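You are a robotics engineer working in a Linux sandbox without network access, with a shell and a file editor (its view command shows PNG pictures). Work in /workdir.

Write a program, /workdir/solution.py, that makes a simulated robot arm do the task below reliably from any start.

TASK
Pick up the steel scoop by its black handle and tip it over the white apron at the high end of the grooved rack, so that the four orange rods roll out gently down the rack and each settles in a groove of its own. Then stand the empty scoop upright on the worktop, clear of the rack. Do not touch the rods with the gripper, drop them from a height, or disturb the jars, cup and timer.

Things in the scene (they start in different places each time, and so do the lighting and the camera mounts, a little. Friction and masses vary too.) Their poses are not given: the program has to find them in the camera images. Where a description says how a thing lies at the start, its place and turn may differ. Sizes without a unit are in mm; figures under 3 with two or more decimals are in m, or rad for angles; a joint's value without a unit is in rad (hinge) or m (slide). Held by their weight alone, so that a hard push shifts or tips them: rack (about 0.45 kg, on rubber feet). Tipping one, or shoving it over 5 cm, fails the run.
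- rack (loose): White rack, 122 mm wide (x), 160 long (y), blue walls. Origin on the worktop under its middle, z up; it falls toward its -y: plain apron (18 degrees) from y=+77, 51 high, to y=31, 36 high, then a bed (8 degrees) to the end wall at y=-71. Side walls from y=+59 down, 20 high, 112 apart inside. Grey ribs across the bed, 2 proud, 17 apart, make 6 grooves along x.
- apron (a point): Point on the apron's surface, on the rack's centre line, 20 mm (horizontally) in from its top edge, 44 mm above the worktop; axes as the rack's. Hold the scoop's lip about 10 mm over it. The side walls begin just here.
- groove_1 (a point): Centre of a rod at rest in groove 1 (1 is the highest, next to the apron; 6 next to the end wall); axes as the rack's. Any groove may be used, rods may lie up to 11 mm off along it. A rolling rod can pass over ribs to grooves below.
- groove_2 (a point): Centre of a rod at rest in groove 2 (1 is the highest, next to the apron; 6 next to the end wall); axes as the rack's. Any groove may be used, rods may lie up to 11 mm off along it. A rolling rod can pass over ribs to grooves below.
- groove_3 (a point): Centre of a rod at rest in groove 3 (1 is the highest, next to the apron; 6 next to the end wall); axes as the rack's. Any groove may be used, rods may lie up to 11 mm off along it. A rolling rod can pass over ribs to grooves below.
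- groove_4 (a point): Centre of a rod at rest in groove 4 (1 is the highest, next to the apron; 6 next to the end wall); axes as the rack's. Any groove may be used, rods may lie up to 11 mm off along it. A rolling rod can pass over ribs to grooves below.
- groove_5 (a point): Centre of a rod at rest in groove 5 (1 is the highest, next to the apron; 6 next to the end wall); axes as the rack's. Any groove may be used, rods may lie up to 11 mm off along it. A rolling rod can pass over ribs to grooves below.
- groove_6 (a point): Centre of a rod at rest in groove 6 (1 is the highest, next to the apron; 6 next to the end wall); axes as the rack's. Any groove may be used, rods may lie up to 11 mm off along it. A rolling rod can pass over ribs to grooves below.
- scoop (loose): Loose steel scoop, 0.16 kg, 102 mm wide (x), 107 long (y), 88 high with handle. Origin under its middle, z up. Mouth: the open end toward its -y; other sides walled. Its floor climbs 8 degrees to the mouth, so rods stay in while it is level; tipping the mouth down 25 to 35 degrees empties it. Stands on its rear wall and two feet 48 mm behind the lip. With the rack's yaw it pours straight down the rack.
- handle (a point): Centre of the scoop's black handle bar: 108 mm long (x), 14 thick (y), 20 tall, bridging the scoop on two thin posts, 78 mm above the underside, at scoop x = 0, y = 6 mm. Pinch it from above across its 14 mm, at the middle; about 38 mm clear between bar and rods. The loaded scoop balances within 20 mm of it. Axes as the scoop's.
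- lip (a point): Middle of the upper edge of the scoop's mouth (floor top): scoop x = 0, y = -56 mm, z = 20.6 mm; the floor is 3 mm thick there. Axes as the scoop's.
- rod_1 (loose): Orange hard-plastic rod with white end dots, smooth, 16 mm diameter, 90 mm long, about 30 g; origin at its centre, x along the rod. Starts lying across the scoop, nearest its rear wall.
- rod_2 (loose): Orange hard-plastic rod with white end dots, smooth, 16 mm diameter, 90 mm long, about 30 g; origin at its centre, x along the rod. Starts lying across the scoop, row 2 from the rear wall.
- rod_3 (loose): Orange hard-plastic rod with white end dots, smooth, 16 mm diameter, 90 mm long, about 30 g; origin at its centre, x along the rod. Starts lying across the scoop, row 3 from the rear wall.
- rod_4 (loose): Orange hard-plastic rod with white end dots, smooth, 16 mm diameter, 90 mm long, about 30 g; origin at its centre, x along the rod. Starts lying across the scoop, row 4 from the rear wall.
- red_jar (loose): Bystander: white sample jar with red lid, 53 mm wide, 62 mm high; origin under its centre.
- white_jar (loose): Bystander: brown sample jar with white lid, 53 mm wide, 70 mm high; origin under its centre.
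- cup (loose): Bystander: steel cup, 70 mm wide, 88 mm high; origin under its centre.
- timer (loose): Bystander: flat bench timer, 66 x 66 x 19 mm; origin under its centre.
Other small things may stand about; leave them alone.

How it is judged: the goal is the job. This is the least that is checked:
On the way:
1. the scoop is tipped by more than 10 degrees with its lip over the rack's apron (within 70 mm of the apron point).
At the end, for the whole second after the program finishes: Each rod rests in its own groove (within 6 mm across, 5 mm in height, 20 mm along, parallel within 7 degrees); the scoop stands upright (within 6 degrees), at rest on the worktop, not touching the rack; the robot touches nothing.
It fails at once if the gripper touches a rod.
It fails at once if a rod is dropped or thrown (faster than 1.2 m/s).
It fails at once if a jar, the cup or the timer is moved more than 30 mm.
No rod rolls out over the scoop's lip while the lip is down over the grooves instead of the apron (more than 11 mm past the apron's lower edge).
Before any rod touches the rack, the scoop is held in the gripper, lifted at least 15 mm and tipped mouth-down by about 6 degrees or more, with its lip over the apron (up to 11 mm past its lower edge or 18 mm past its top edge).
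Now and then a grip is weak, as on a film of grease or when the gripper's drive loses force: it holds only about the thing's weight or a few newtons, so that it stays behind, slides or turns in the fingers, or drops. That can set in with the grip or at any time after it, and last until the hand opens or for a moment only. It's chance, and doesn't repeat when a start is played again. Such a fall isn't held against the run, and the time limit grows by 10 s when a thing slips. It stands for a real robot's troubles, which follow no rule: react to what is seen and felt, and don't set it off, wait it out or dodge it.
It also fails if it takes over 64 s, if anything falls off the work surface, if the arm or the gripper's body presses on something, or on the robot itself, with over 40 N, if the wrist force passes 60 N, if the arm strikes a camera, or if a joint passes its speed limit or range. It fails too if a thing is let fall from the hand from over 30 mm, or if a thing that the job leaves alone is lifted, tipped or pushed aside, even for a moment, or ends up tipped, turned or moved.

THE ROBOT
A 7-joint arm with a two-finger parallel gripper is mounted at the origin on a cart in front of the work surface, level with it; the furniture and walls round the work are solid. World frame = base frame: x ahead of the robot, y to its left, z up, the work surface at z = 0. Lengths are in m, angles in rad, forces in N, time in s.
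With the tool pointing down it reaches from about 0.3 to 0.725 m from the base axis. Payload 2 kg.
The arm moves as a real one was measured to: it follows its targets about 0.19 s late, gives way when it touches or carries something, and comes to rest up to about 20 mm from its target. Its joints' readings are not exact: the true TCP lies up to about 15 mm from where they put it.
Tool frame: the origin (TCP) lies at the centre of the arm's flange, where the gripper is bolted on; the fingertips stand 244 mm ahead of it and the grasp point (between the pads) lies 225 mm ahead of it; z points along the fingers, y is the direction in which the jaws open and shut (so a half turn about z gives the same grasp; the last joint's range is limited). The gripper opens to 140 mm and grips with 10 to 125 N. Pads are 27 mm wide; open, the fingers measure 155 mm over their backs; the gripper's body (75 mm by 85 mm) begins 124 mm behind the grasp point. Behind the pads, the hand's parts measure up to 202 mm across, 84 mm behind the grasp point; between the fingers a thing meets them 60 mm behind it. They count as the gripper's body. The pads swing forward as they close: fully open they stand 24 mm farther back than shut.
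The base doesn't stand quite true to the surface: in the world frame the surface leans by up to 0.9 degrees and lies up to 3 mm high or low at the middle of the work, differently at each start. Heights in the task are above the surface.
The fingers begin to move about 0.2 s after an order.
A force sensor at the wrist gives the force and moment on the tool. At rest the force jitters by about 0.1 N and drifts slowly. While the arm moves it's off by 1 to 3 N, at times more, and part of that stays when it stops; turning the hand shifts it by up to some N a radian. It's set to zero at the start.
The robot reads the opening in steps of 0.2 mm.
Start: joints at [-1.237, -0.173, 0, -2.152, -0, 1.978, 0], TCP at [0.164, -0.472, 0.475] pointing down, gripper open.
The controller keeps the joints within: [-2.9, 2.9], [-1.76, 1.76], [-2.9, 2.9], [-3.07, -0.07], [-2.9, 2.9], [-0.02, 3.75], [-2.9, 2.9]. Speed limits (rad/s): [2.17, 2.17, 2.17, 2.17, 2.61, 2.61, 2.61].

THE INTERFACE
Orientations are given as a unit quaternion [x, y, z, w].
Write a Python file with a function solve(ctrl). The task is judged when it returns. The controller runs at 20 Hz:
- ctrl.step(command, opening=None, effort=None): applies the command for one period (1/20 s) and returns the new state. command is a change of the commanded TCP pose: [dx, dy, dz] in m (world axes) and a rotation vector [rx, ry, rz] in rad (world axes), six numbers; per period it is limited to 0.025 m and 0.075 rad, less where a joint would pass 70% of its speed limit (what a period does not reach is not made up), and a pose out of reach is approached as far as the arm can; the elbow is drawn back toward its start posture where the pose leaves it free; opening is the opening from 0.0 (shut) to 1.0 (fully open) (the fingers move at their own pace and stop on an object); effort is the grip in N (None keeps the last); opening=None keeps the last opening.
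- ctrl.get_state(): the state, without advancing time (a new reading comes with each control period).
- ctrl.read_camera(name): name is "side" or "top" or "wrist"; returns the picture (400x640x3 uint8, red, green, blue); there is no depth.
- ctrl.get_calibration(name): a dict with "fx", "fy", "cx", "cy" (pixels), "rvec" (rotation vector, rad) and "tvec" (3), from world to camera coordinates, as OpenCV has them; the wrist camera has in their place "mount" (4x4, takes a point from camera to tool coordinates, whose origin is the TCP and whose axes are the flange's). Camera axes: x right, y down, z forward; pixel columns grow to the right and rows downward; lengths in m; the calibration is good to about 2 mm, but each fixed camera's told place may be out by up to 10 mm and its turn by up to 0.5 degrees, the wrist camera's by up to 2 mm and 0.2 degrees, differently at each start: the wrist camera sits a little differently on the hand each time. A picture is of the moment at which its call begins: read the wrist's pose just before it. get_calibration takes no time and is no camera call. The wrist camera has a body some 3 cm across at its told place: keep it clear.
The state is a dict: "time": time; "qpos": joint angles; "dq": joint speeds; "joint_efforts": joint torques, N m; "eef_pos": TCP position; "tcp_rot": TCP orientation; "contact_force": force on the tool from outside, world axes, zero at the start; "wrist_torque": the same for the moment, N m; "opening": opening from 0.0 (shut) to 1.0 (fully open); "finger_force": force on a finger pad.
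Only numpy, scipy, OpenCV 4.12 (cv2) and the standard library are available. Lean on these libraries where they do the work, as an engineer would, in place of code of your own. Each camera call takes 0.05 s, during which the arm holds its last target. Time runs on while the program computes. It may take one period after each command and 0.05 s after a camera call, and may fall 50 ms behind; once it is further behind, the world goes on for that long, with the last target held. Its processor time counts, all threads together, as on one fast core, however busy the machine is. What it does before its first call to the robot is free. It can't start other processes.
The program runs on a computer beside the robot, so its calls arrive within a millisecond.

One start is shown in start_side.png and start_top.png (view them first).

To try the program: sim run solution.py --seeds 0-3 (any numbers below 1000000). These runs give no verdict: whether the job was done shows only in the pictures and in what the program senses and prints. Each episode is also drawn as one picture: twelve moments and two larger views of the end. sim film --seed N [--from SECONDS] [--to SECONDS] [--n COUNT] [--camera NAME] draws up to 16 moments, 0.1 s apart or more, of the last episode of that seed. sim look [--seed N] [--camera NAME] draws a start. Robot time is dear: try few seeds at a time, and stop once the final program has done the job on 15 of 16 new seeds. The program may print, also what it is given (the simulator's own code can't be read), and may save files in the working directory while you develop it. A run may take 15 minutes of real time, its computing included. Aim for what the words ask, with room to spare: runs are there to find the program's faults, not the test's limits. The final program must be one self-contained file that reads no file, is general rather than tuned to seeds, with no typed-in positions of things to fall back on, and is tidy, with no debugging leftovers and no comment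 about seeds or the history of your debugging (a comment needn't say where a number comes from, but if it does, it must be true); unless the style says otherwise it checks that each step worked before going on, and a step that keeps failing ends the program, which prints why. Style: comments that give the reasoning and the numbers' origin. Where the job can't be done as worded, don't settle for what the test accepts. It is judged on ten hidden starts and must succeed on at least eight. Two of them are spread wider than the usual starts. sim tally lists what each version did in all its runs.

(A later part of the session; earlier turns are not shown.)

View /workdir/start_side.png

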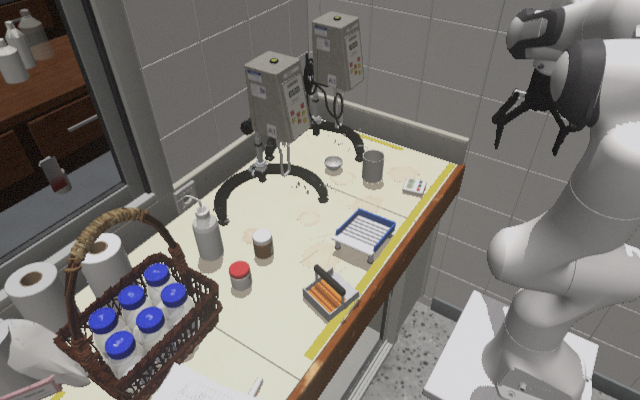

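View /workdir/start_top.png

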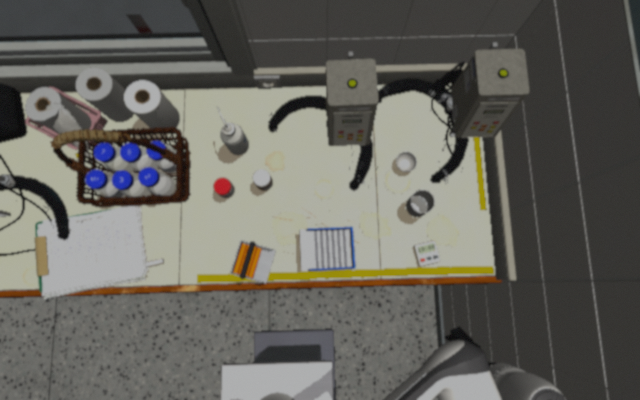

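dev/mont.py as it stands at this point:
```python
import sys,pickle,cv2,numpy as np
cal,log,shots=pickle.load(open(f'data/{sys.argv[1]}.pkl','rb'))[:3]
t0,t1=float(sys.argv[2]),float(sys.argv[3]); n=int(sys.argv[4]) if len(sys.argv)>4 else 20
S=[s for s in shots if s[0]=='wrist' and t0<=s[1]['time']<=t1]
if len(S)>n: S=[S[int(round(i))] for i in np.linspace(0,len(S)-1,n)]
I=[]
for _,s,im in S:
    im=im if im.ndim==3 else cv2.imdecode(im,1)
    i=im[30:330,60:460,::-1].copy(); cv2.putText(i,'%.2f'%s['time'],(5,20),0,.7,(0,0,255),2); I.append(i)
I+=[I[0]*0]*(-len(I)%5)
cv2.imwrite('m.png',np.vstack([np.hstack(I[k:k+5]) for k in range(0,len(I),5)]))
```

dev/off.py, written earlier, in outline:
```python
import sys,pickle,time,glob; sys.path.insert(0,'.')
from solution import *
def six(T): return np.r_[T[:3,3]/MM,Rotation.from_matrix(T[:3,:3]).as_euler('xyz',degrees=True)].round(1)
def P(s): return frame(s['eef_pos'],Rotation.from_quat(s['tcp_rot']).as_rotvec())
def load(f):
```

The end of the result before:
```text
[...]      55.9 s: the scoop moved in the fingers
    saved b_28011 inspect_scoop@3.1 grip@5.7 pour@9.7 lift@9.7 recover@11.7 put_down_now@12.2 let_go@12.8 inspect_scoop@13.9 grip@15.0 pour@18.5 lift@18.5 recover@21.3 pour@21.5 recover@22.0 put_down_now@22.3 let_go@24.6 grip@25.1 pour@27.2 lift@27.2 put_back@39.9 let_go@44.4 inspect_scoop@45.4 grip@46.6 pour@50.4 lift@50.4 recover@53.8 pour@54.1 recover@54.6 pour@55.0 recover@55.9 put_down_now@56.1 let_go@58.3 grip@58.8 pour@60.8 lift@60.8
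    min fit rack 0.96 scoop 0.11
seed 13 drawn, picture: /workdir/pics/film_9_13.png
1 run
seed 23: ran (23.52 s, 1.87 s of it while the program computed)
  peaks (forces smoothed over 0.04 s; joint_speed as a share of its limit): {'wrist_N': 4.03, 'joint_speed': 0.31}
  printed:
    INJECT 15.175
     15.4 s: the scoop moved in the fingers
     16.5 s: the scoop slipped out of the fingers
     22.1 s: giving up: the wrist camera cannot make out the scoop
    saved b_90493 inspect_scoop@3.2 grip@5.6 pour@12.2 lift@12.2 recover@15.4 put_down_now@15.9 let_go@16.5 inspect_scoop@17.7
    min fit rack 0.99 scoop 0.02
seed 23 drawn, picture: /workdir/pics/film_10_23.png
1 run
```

```bash
cd /workdir; python3 dev/mont.py b_90493 15 23 15; cp m.png m2.png; python3 dev/mont.py b_28011 11.4 42 30
```

View /workdir/m.png

View /workdir/m2.png

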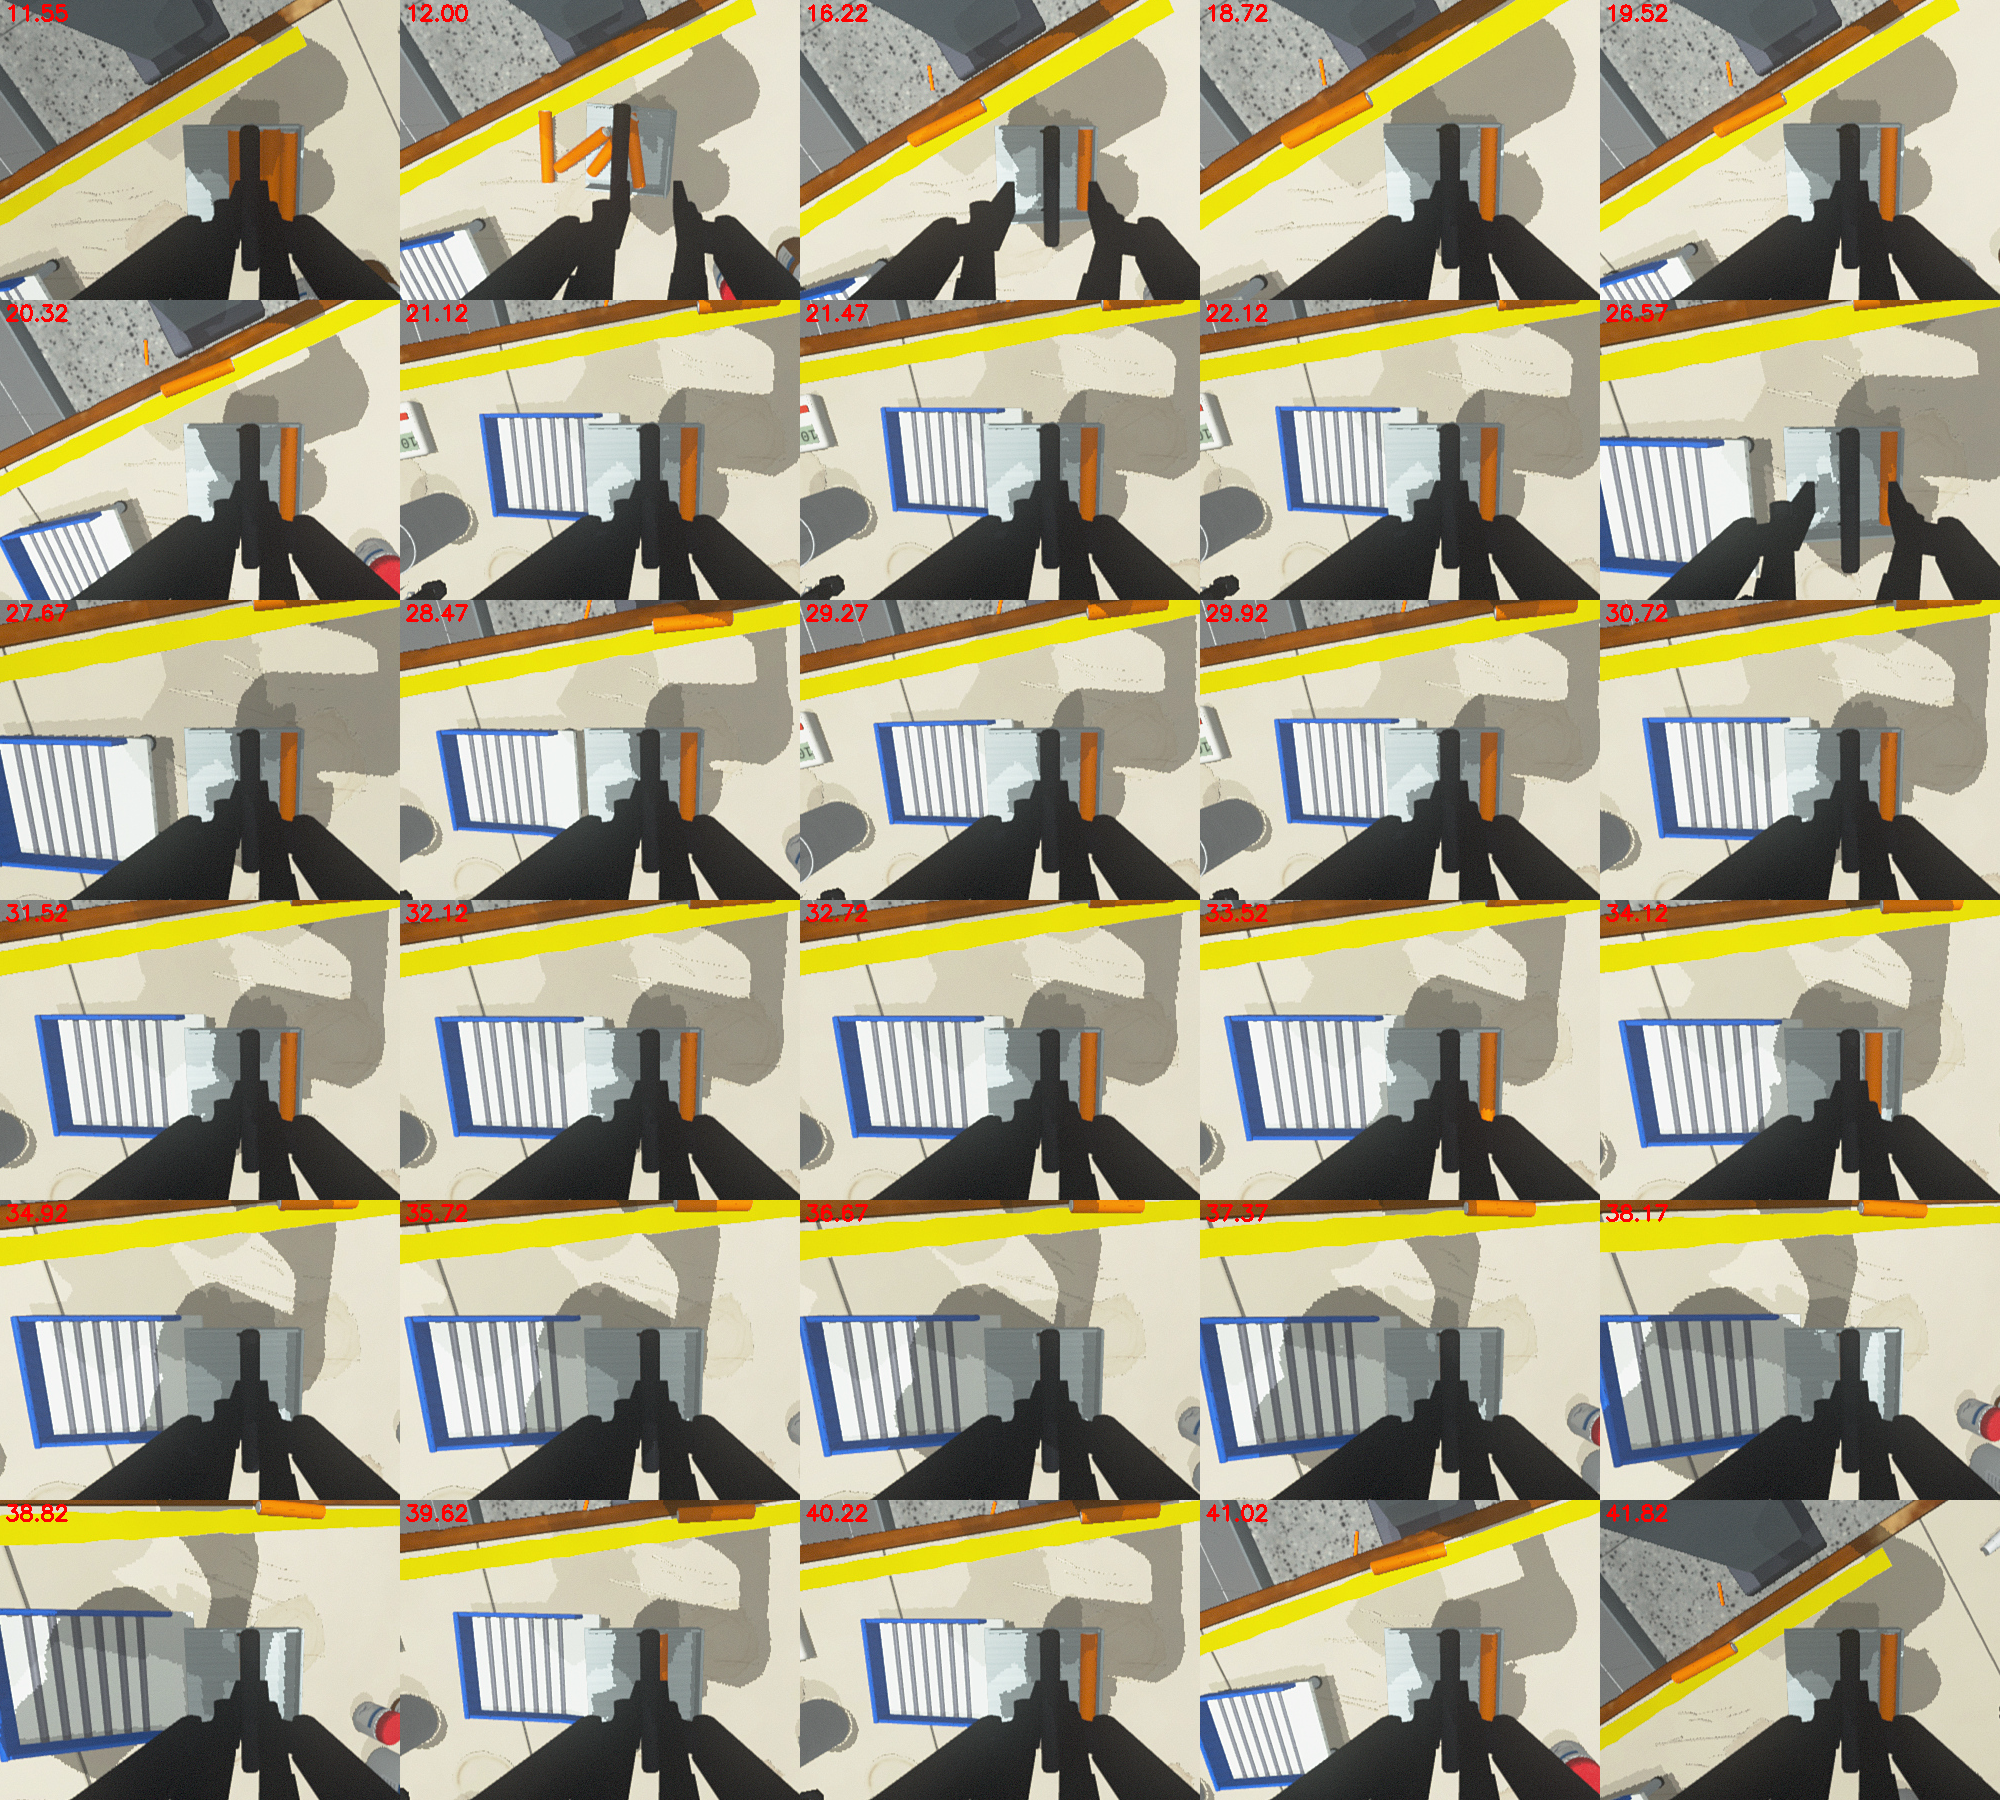

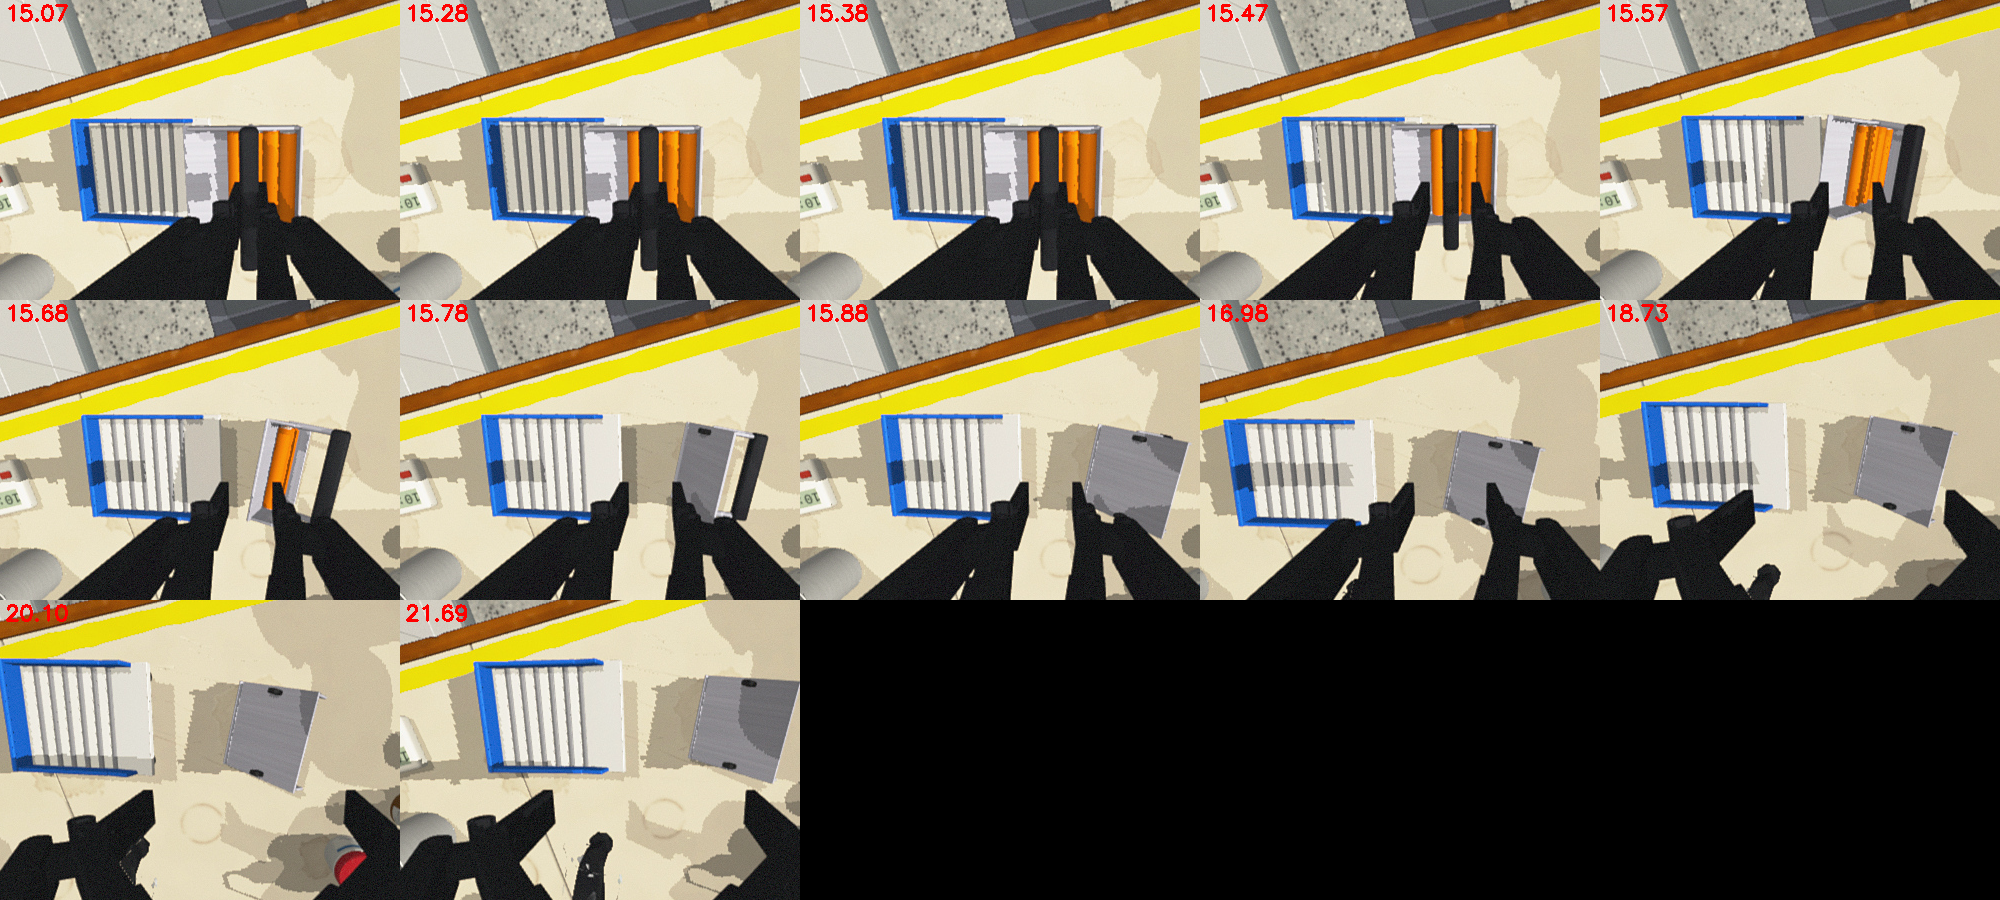

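```bash
cd /workdir; cat > dev/z2.py <<'E'
import sys; sys.path.insert(0,'dev')
from off import *
cal,log,shots=load('b_28011'); tr,F=pickle.load(open('data/b_28011.pkl','rb'))[3:]
for k,n,sc,T in F:
    t=shots[k][1]['time']
    if n==2 and 20.3<t<22.4: print(round(t,2),round(sc,2),six(inv(HANDLE)@GRASP@inv(P(shots[k][1]))@T@HANDLE))
for r in tr:
    if 33<r[0]<40 and int(r[0]*20)%5==0: print(round(r[0],2),r[1],r[2],r[3])
I=[]
for t in(21.1,21.3,22,34.1,34.3,34.5,34.7,36,39.4):
    k=min(range(1,len(shots)),key=lambda k:abs(shots[k][1]['time']-t)); s=shots[k]
    i=cv2.resize(s[2][135:315,210:390,::-1],None,fx=3.5,fy=3.5,interpolation=cv2.INTER_CUBIC); cv2.putText(i,'%.2f'%s[1]['time'],(5,20),0,.7,(0,0,255),2)
    if t<30:
        T=[f[3] for f in F if f[0]==k and f[1]==2][0]
        for Vx,_ in SCOOP: cv2.polylines(i,[cv2.convexHull(((V(cal,s).project(T,Vx)-[210,135]+.5)*3.5).astype(np.int32))],True,(0,0,255))
    I.append(i)
cv2.imwrite('m.png',np.vstack([np.hstack(I[k:k+3]) for k in(0,3,6)]))
E
python3 dev/z2.py; sim film --seed 13 --from 33.8 --to 36.5 --n 4 --camera side
```

View /workdir/m.png

```text
20.32 0.99 [-3.3  0.6 -0.1  0.1  0.4  0. ]
20.52 0.99 [-3.4  0.6  0.   0.1  0.3  0.1]
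20.72 0.96 [-3.5  0.7  0.2  0.   0.1  0. ]
20.92 0.77 [-3.7  0.6  0.5  0.   0.   0. ]
21.12 0.83 [-4.2  1.   7.7 -1.5  0.   0.2]
21.22 0.84 [-4.2  0.8  4.  -0.8 -0.1  0. ]
21.32 0.84 [-4.4  0.8  4.  -0.9 -0.2  0. ]
21.42 0.83 [-4.2  0.9  4.6 -1.  -0.1  0.1]
21.62 0.82 [-4.3  0.9  5.5 -1.1 -0.1  0.1]
21.82 0.79 [-4.3  1.   8.5 -1.7  0.   0.1]
21.92 0.8 [-4.5  1.1 10.6 -2.1 -0.1  0.1]
22.02 0.8 [-4.5  1.1 12.2 -2.4 -0.1  0.2]
22.12 0.82 [-4.6  1.1 13.  -2.5 -0.1  0.1]
22.22 0.82 [-4.4  1.1 13.2 -2.6  0.1  0.1]
33.02 [ 0.7 59.  60.3  6.1 -0.4 -0.1] [-0.   0.1  0.2 -0.3 -0.  -0. ] [ 0.8 -0.7 -1.6]
33.27 [ 1.5 59.  59.3  7.1 -0.6 -0.1] [ 0.1  0.  -0.2 -0.2  0.1 -0. ] [ 0.7 -1.  -2. ]
33.52 [ 0.9 59.1 58.6  8.  -0.7 -0.2] [ 0.1  0.  -0.2 -0.2  0.  -0.1] [ 0.8 -1.  -2.2]
34.02 [-4.8 60.2 58.8 10.1 -0.2 -0.1] [-0.1  0.1  0.3 -0.3 -0.1 -0. ] [ 0.6 -1.  -1.9]
34.27 [-2.1 60.7 58.6 11.  -0.2 -0.1] [ 0.1  0.  -0.2 -0.2  0.  -0.1] [ 0.5 -0.8 -2. ]
34.52 [-0.5 61.2 57.1 11.8 -0.1 -0. ] [ 0.   0.   0.  -0.1 -0.  -0. ] [ 0.2 -0.9 -2.4]
35.02 [ 0.6 60.4 55.9 13.6  0.  -0.1] [ 0.1 -0.  -0.2 -0.1  0.  -0.1] [ 0.8 -0.7 -2.2]
35.27 [ 0.5 60.4 56.2 14.5 -0.  -0.1] [ 0.1  0.  -0.1 -0.2 -0.  -0. ] [ 0.4 -1.  -2.2]
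35.52 [ 0.2 60.4 56.1 15.3 -0.  -0. ] [ 0.   0.  -0.1 -0.2 -0.  -0. ] [ 0.5 -0.7 -1.8]
36.02 [-0.  60.1 55.6 17.   0.  -0. ] [ 0.1 -0.  -0.3 -0.3 -0.  -0. ] [ 1.  -1.4 -2.5]
36.27 [-0.  60.2 55.2 17.9  0.2 -0. ] [ 0.2 -0.  -0.5 -0.3  0.1 -0.1] [ 0.8 -1.2 -2.3]
36.52 [-0.1 59.9 55.2 18.7  0.1 -0. ] [ 0.1 -0.  -0.4 -0.2  0.  -0.1] [ 1.2 -1.1 -2.7]
36.77 [ 1.1 60.6 55.7 19.5 -0.3 -0. ] [ 0.1 -0.  -0.2 -0.3  0.  -0.1] [ 0.5 -1.3 -2.4]
37.27 [ 0.2 60.9 55.8 22.1 -0.2 -0.1] [ 0.1 -0.  -0.2 -0.3 -0.1 -0.1] [ 0.2 -1.1 -2.4]
37.52 [-0.3 59.6 55.5 24.  -0.2 -0.2] [-0.  -0.  -0.2 -0.2 -0.3 -0.1] [ 0.8 -1.  -2.5]
37.77 [-0.2 59.4 55.  25.9 -0.2 -0.2] [-0.1 -0.  -0.1 -0.1 -0.3 -0.1] [ 0.4 -1.2 -2.8]
38.27 [ 1.1 59.4 55.2 27.3 -0.9 -0.4] [-1.  -0.   0.6 -0.2 -1.1 -0. ] [ 0.8 -1.3 -2.9]
38.52 [ 1.7 61.5 55.2 27.4 -0.8 -0.2] [-0.7 -0.   0.3 -0.2 -0.9 -0.1] [ 0.6 -1.7 -2.7]
38.77 [ 2.7 65.  55.9 27.5 -0.9  0.1] [-0.8  0.   0.4 -0.2 -1.  -0. ] [ 0.6 -1.7 -2.3]
39.02 [ 7.9 64.4 62.9 23.4 -0.3  1.5] [-0.1  0.  -0.1 -0.2 -0.4 -0. ] [ 1.2 -2.7 -2.5]
39.52 [ 6.1 70.7 96.7  6.6  0.9  1.4] [-0.   0.1  0.1 -0.3 -0.1 -0. ] [ 0.4 -0.8 -1.5]
39.77 [  2.2  71.7 103.    2.4   0.8   0.9] [-0.   0.   0.1 -0.2 -0.1 -0. ] [ 0.5  0.1 -2. ]
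picture: /workdir/pics/part_1_13.png
```

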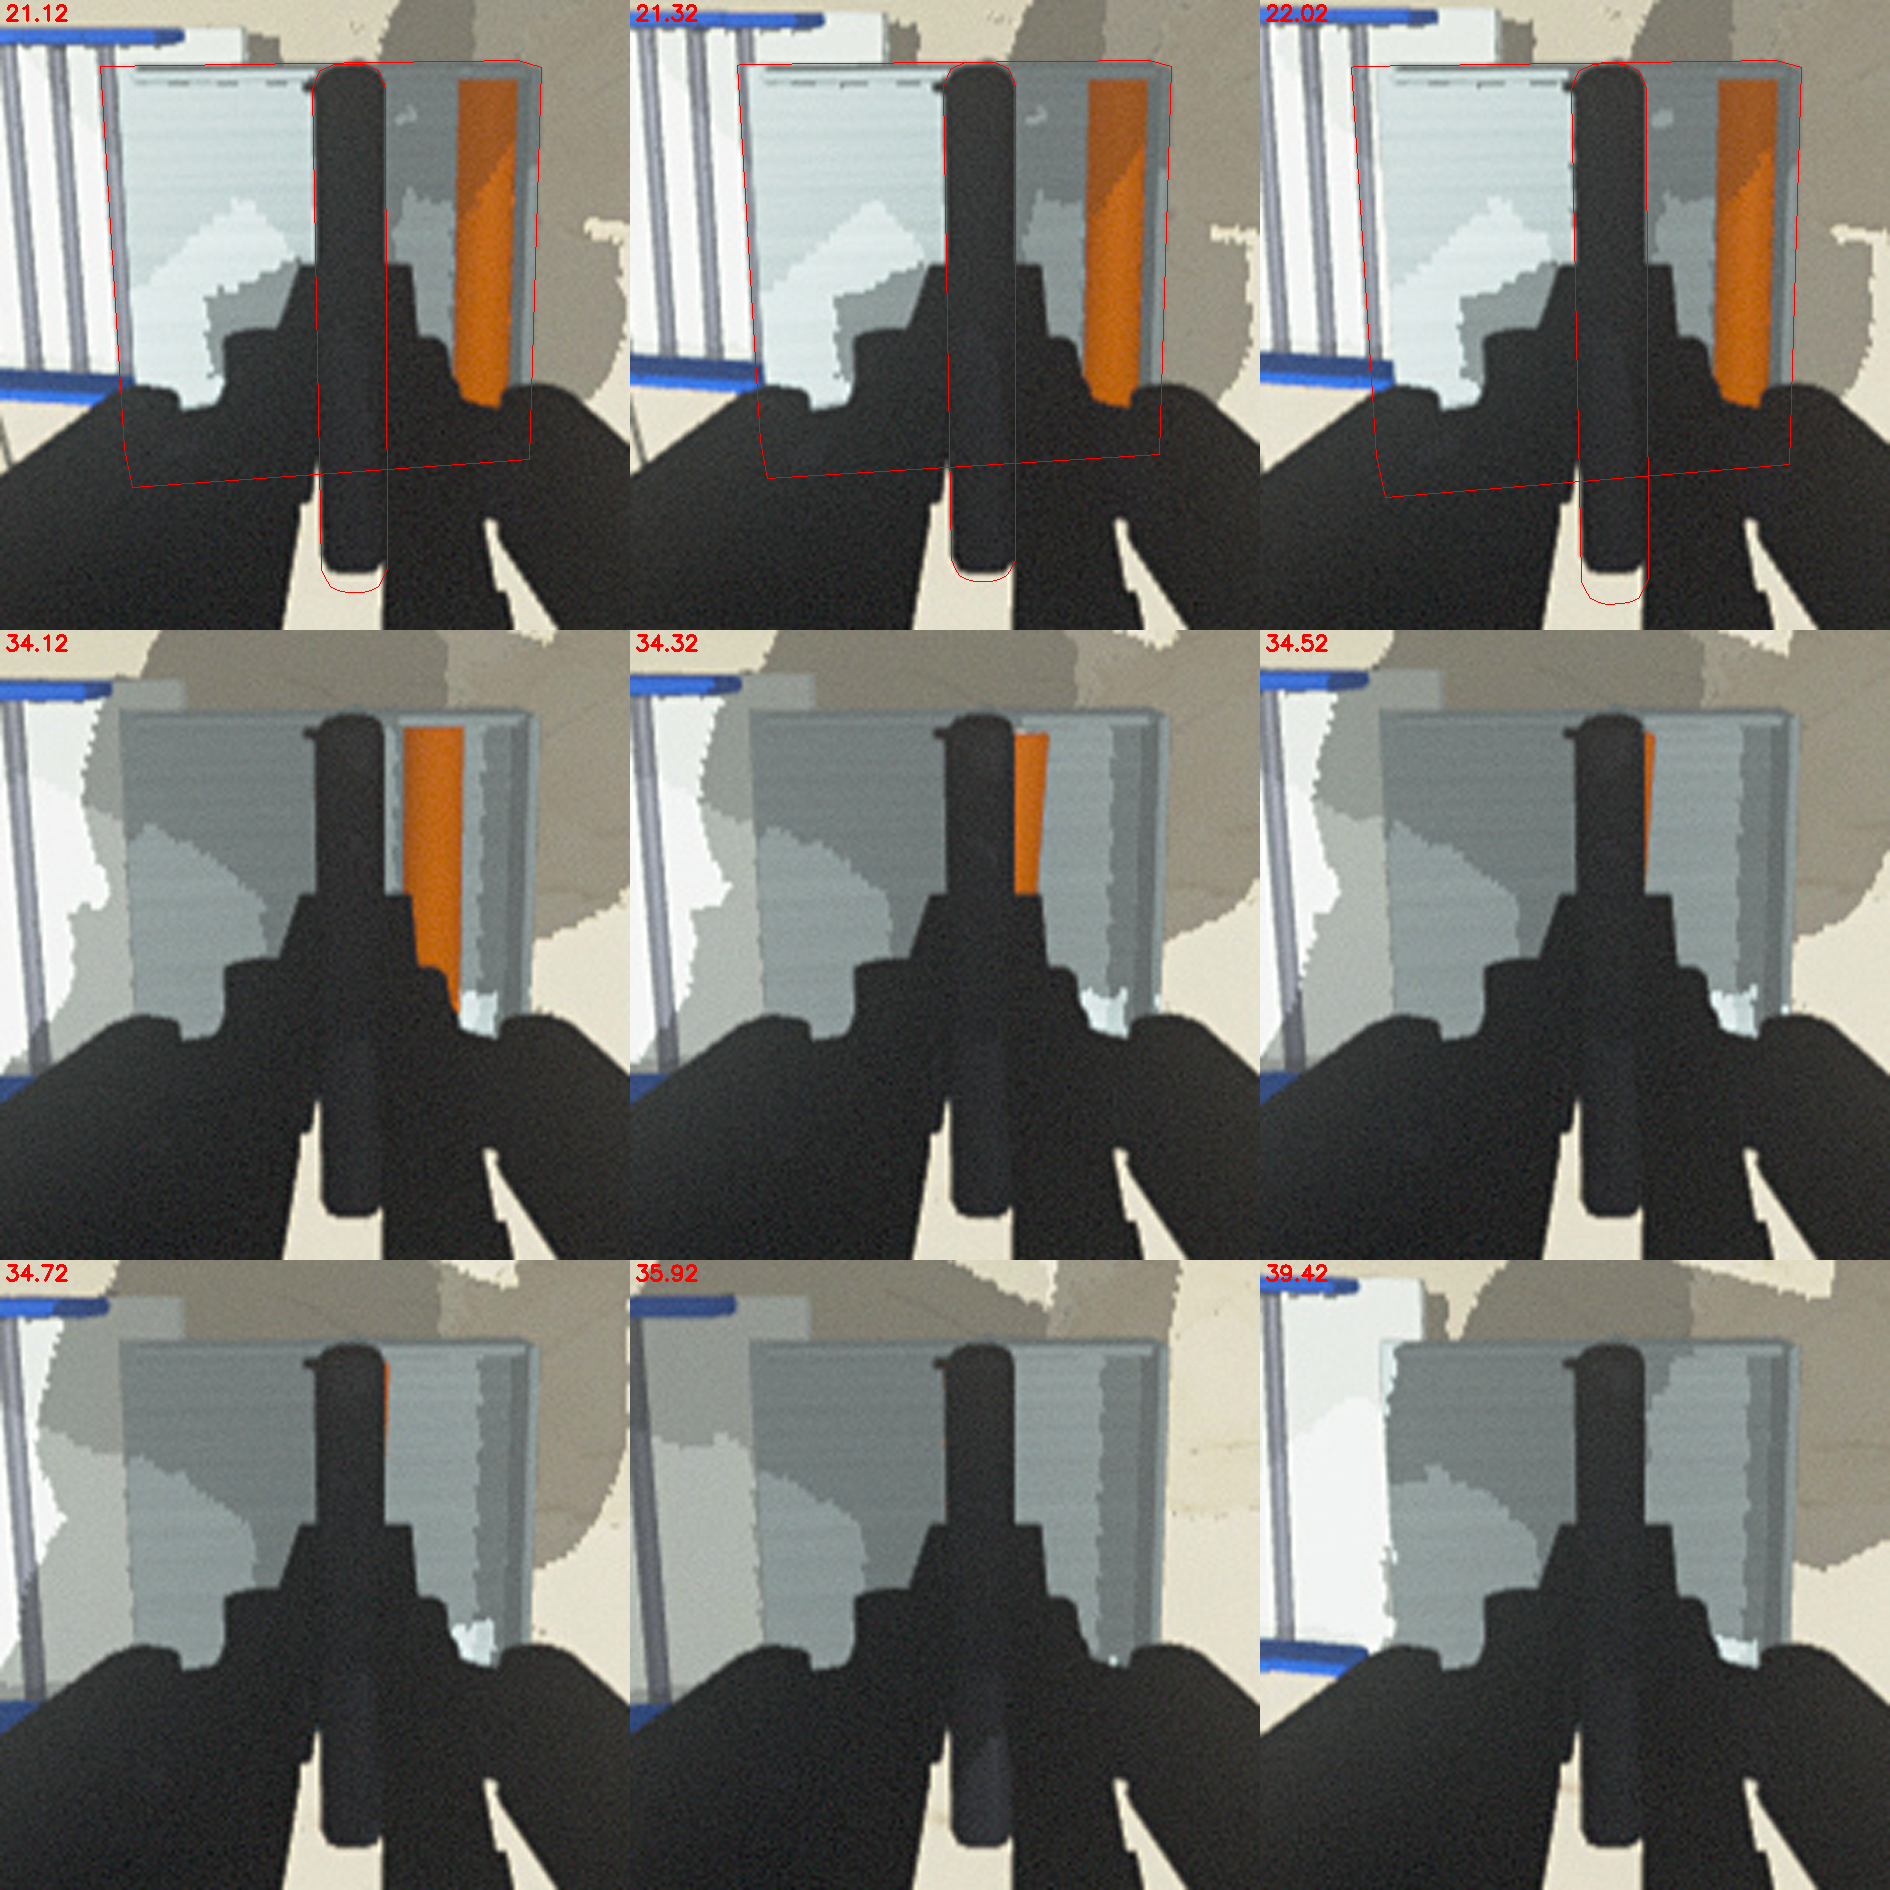

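```bash
cd /workdir; cat > dev/obs.py <<'E'
import sys; sys.path.insert(0,'dev')
from off import *
I=[]
for k,f in enumerate(open('l.txt')):
    im=cv2.imread(f.strip())[100:310,170:490]; b,g,r=cv2.split(cv2.blur(im,(2,2)).astype(np.float32)+5)
    cool=np.log(b/np.sqrt(r*g)); red=np.log(r/g); val=np.log(g)
    cool-=np.median(cool); red-=np.median(red); val-=np.median(val)
    o=im//2
    op=lambda m:cv2.morphologyEx(np.uint8(m),cv2.MORPH_OPEN,cv2.getStructuringElement(cv2.MORPH_ELLIPSE,(7,7)))>0
    o[op(cool>.05)]=(255,128,0); o[op((cool>.05)&(val>-.25))]=(255,255,255);o[op(red>.4)]=(0,0,255)
    o=cv2.resize(o,None,fx=1.25,fy=1.25); cv2.putText(o,str(k+10),(5,20),0,.7,(0,255,0),2); I.append(o)
cv2.imwrite('m.png',np.vstack([np.hstack(I[k:k+5]) for k in range(0,30,5)]))
E
python3 dev/obs.py
```

View /workdir/m.png

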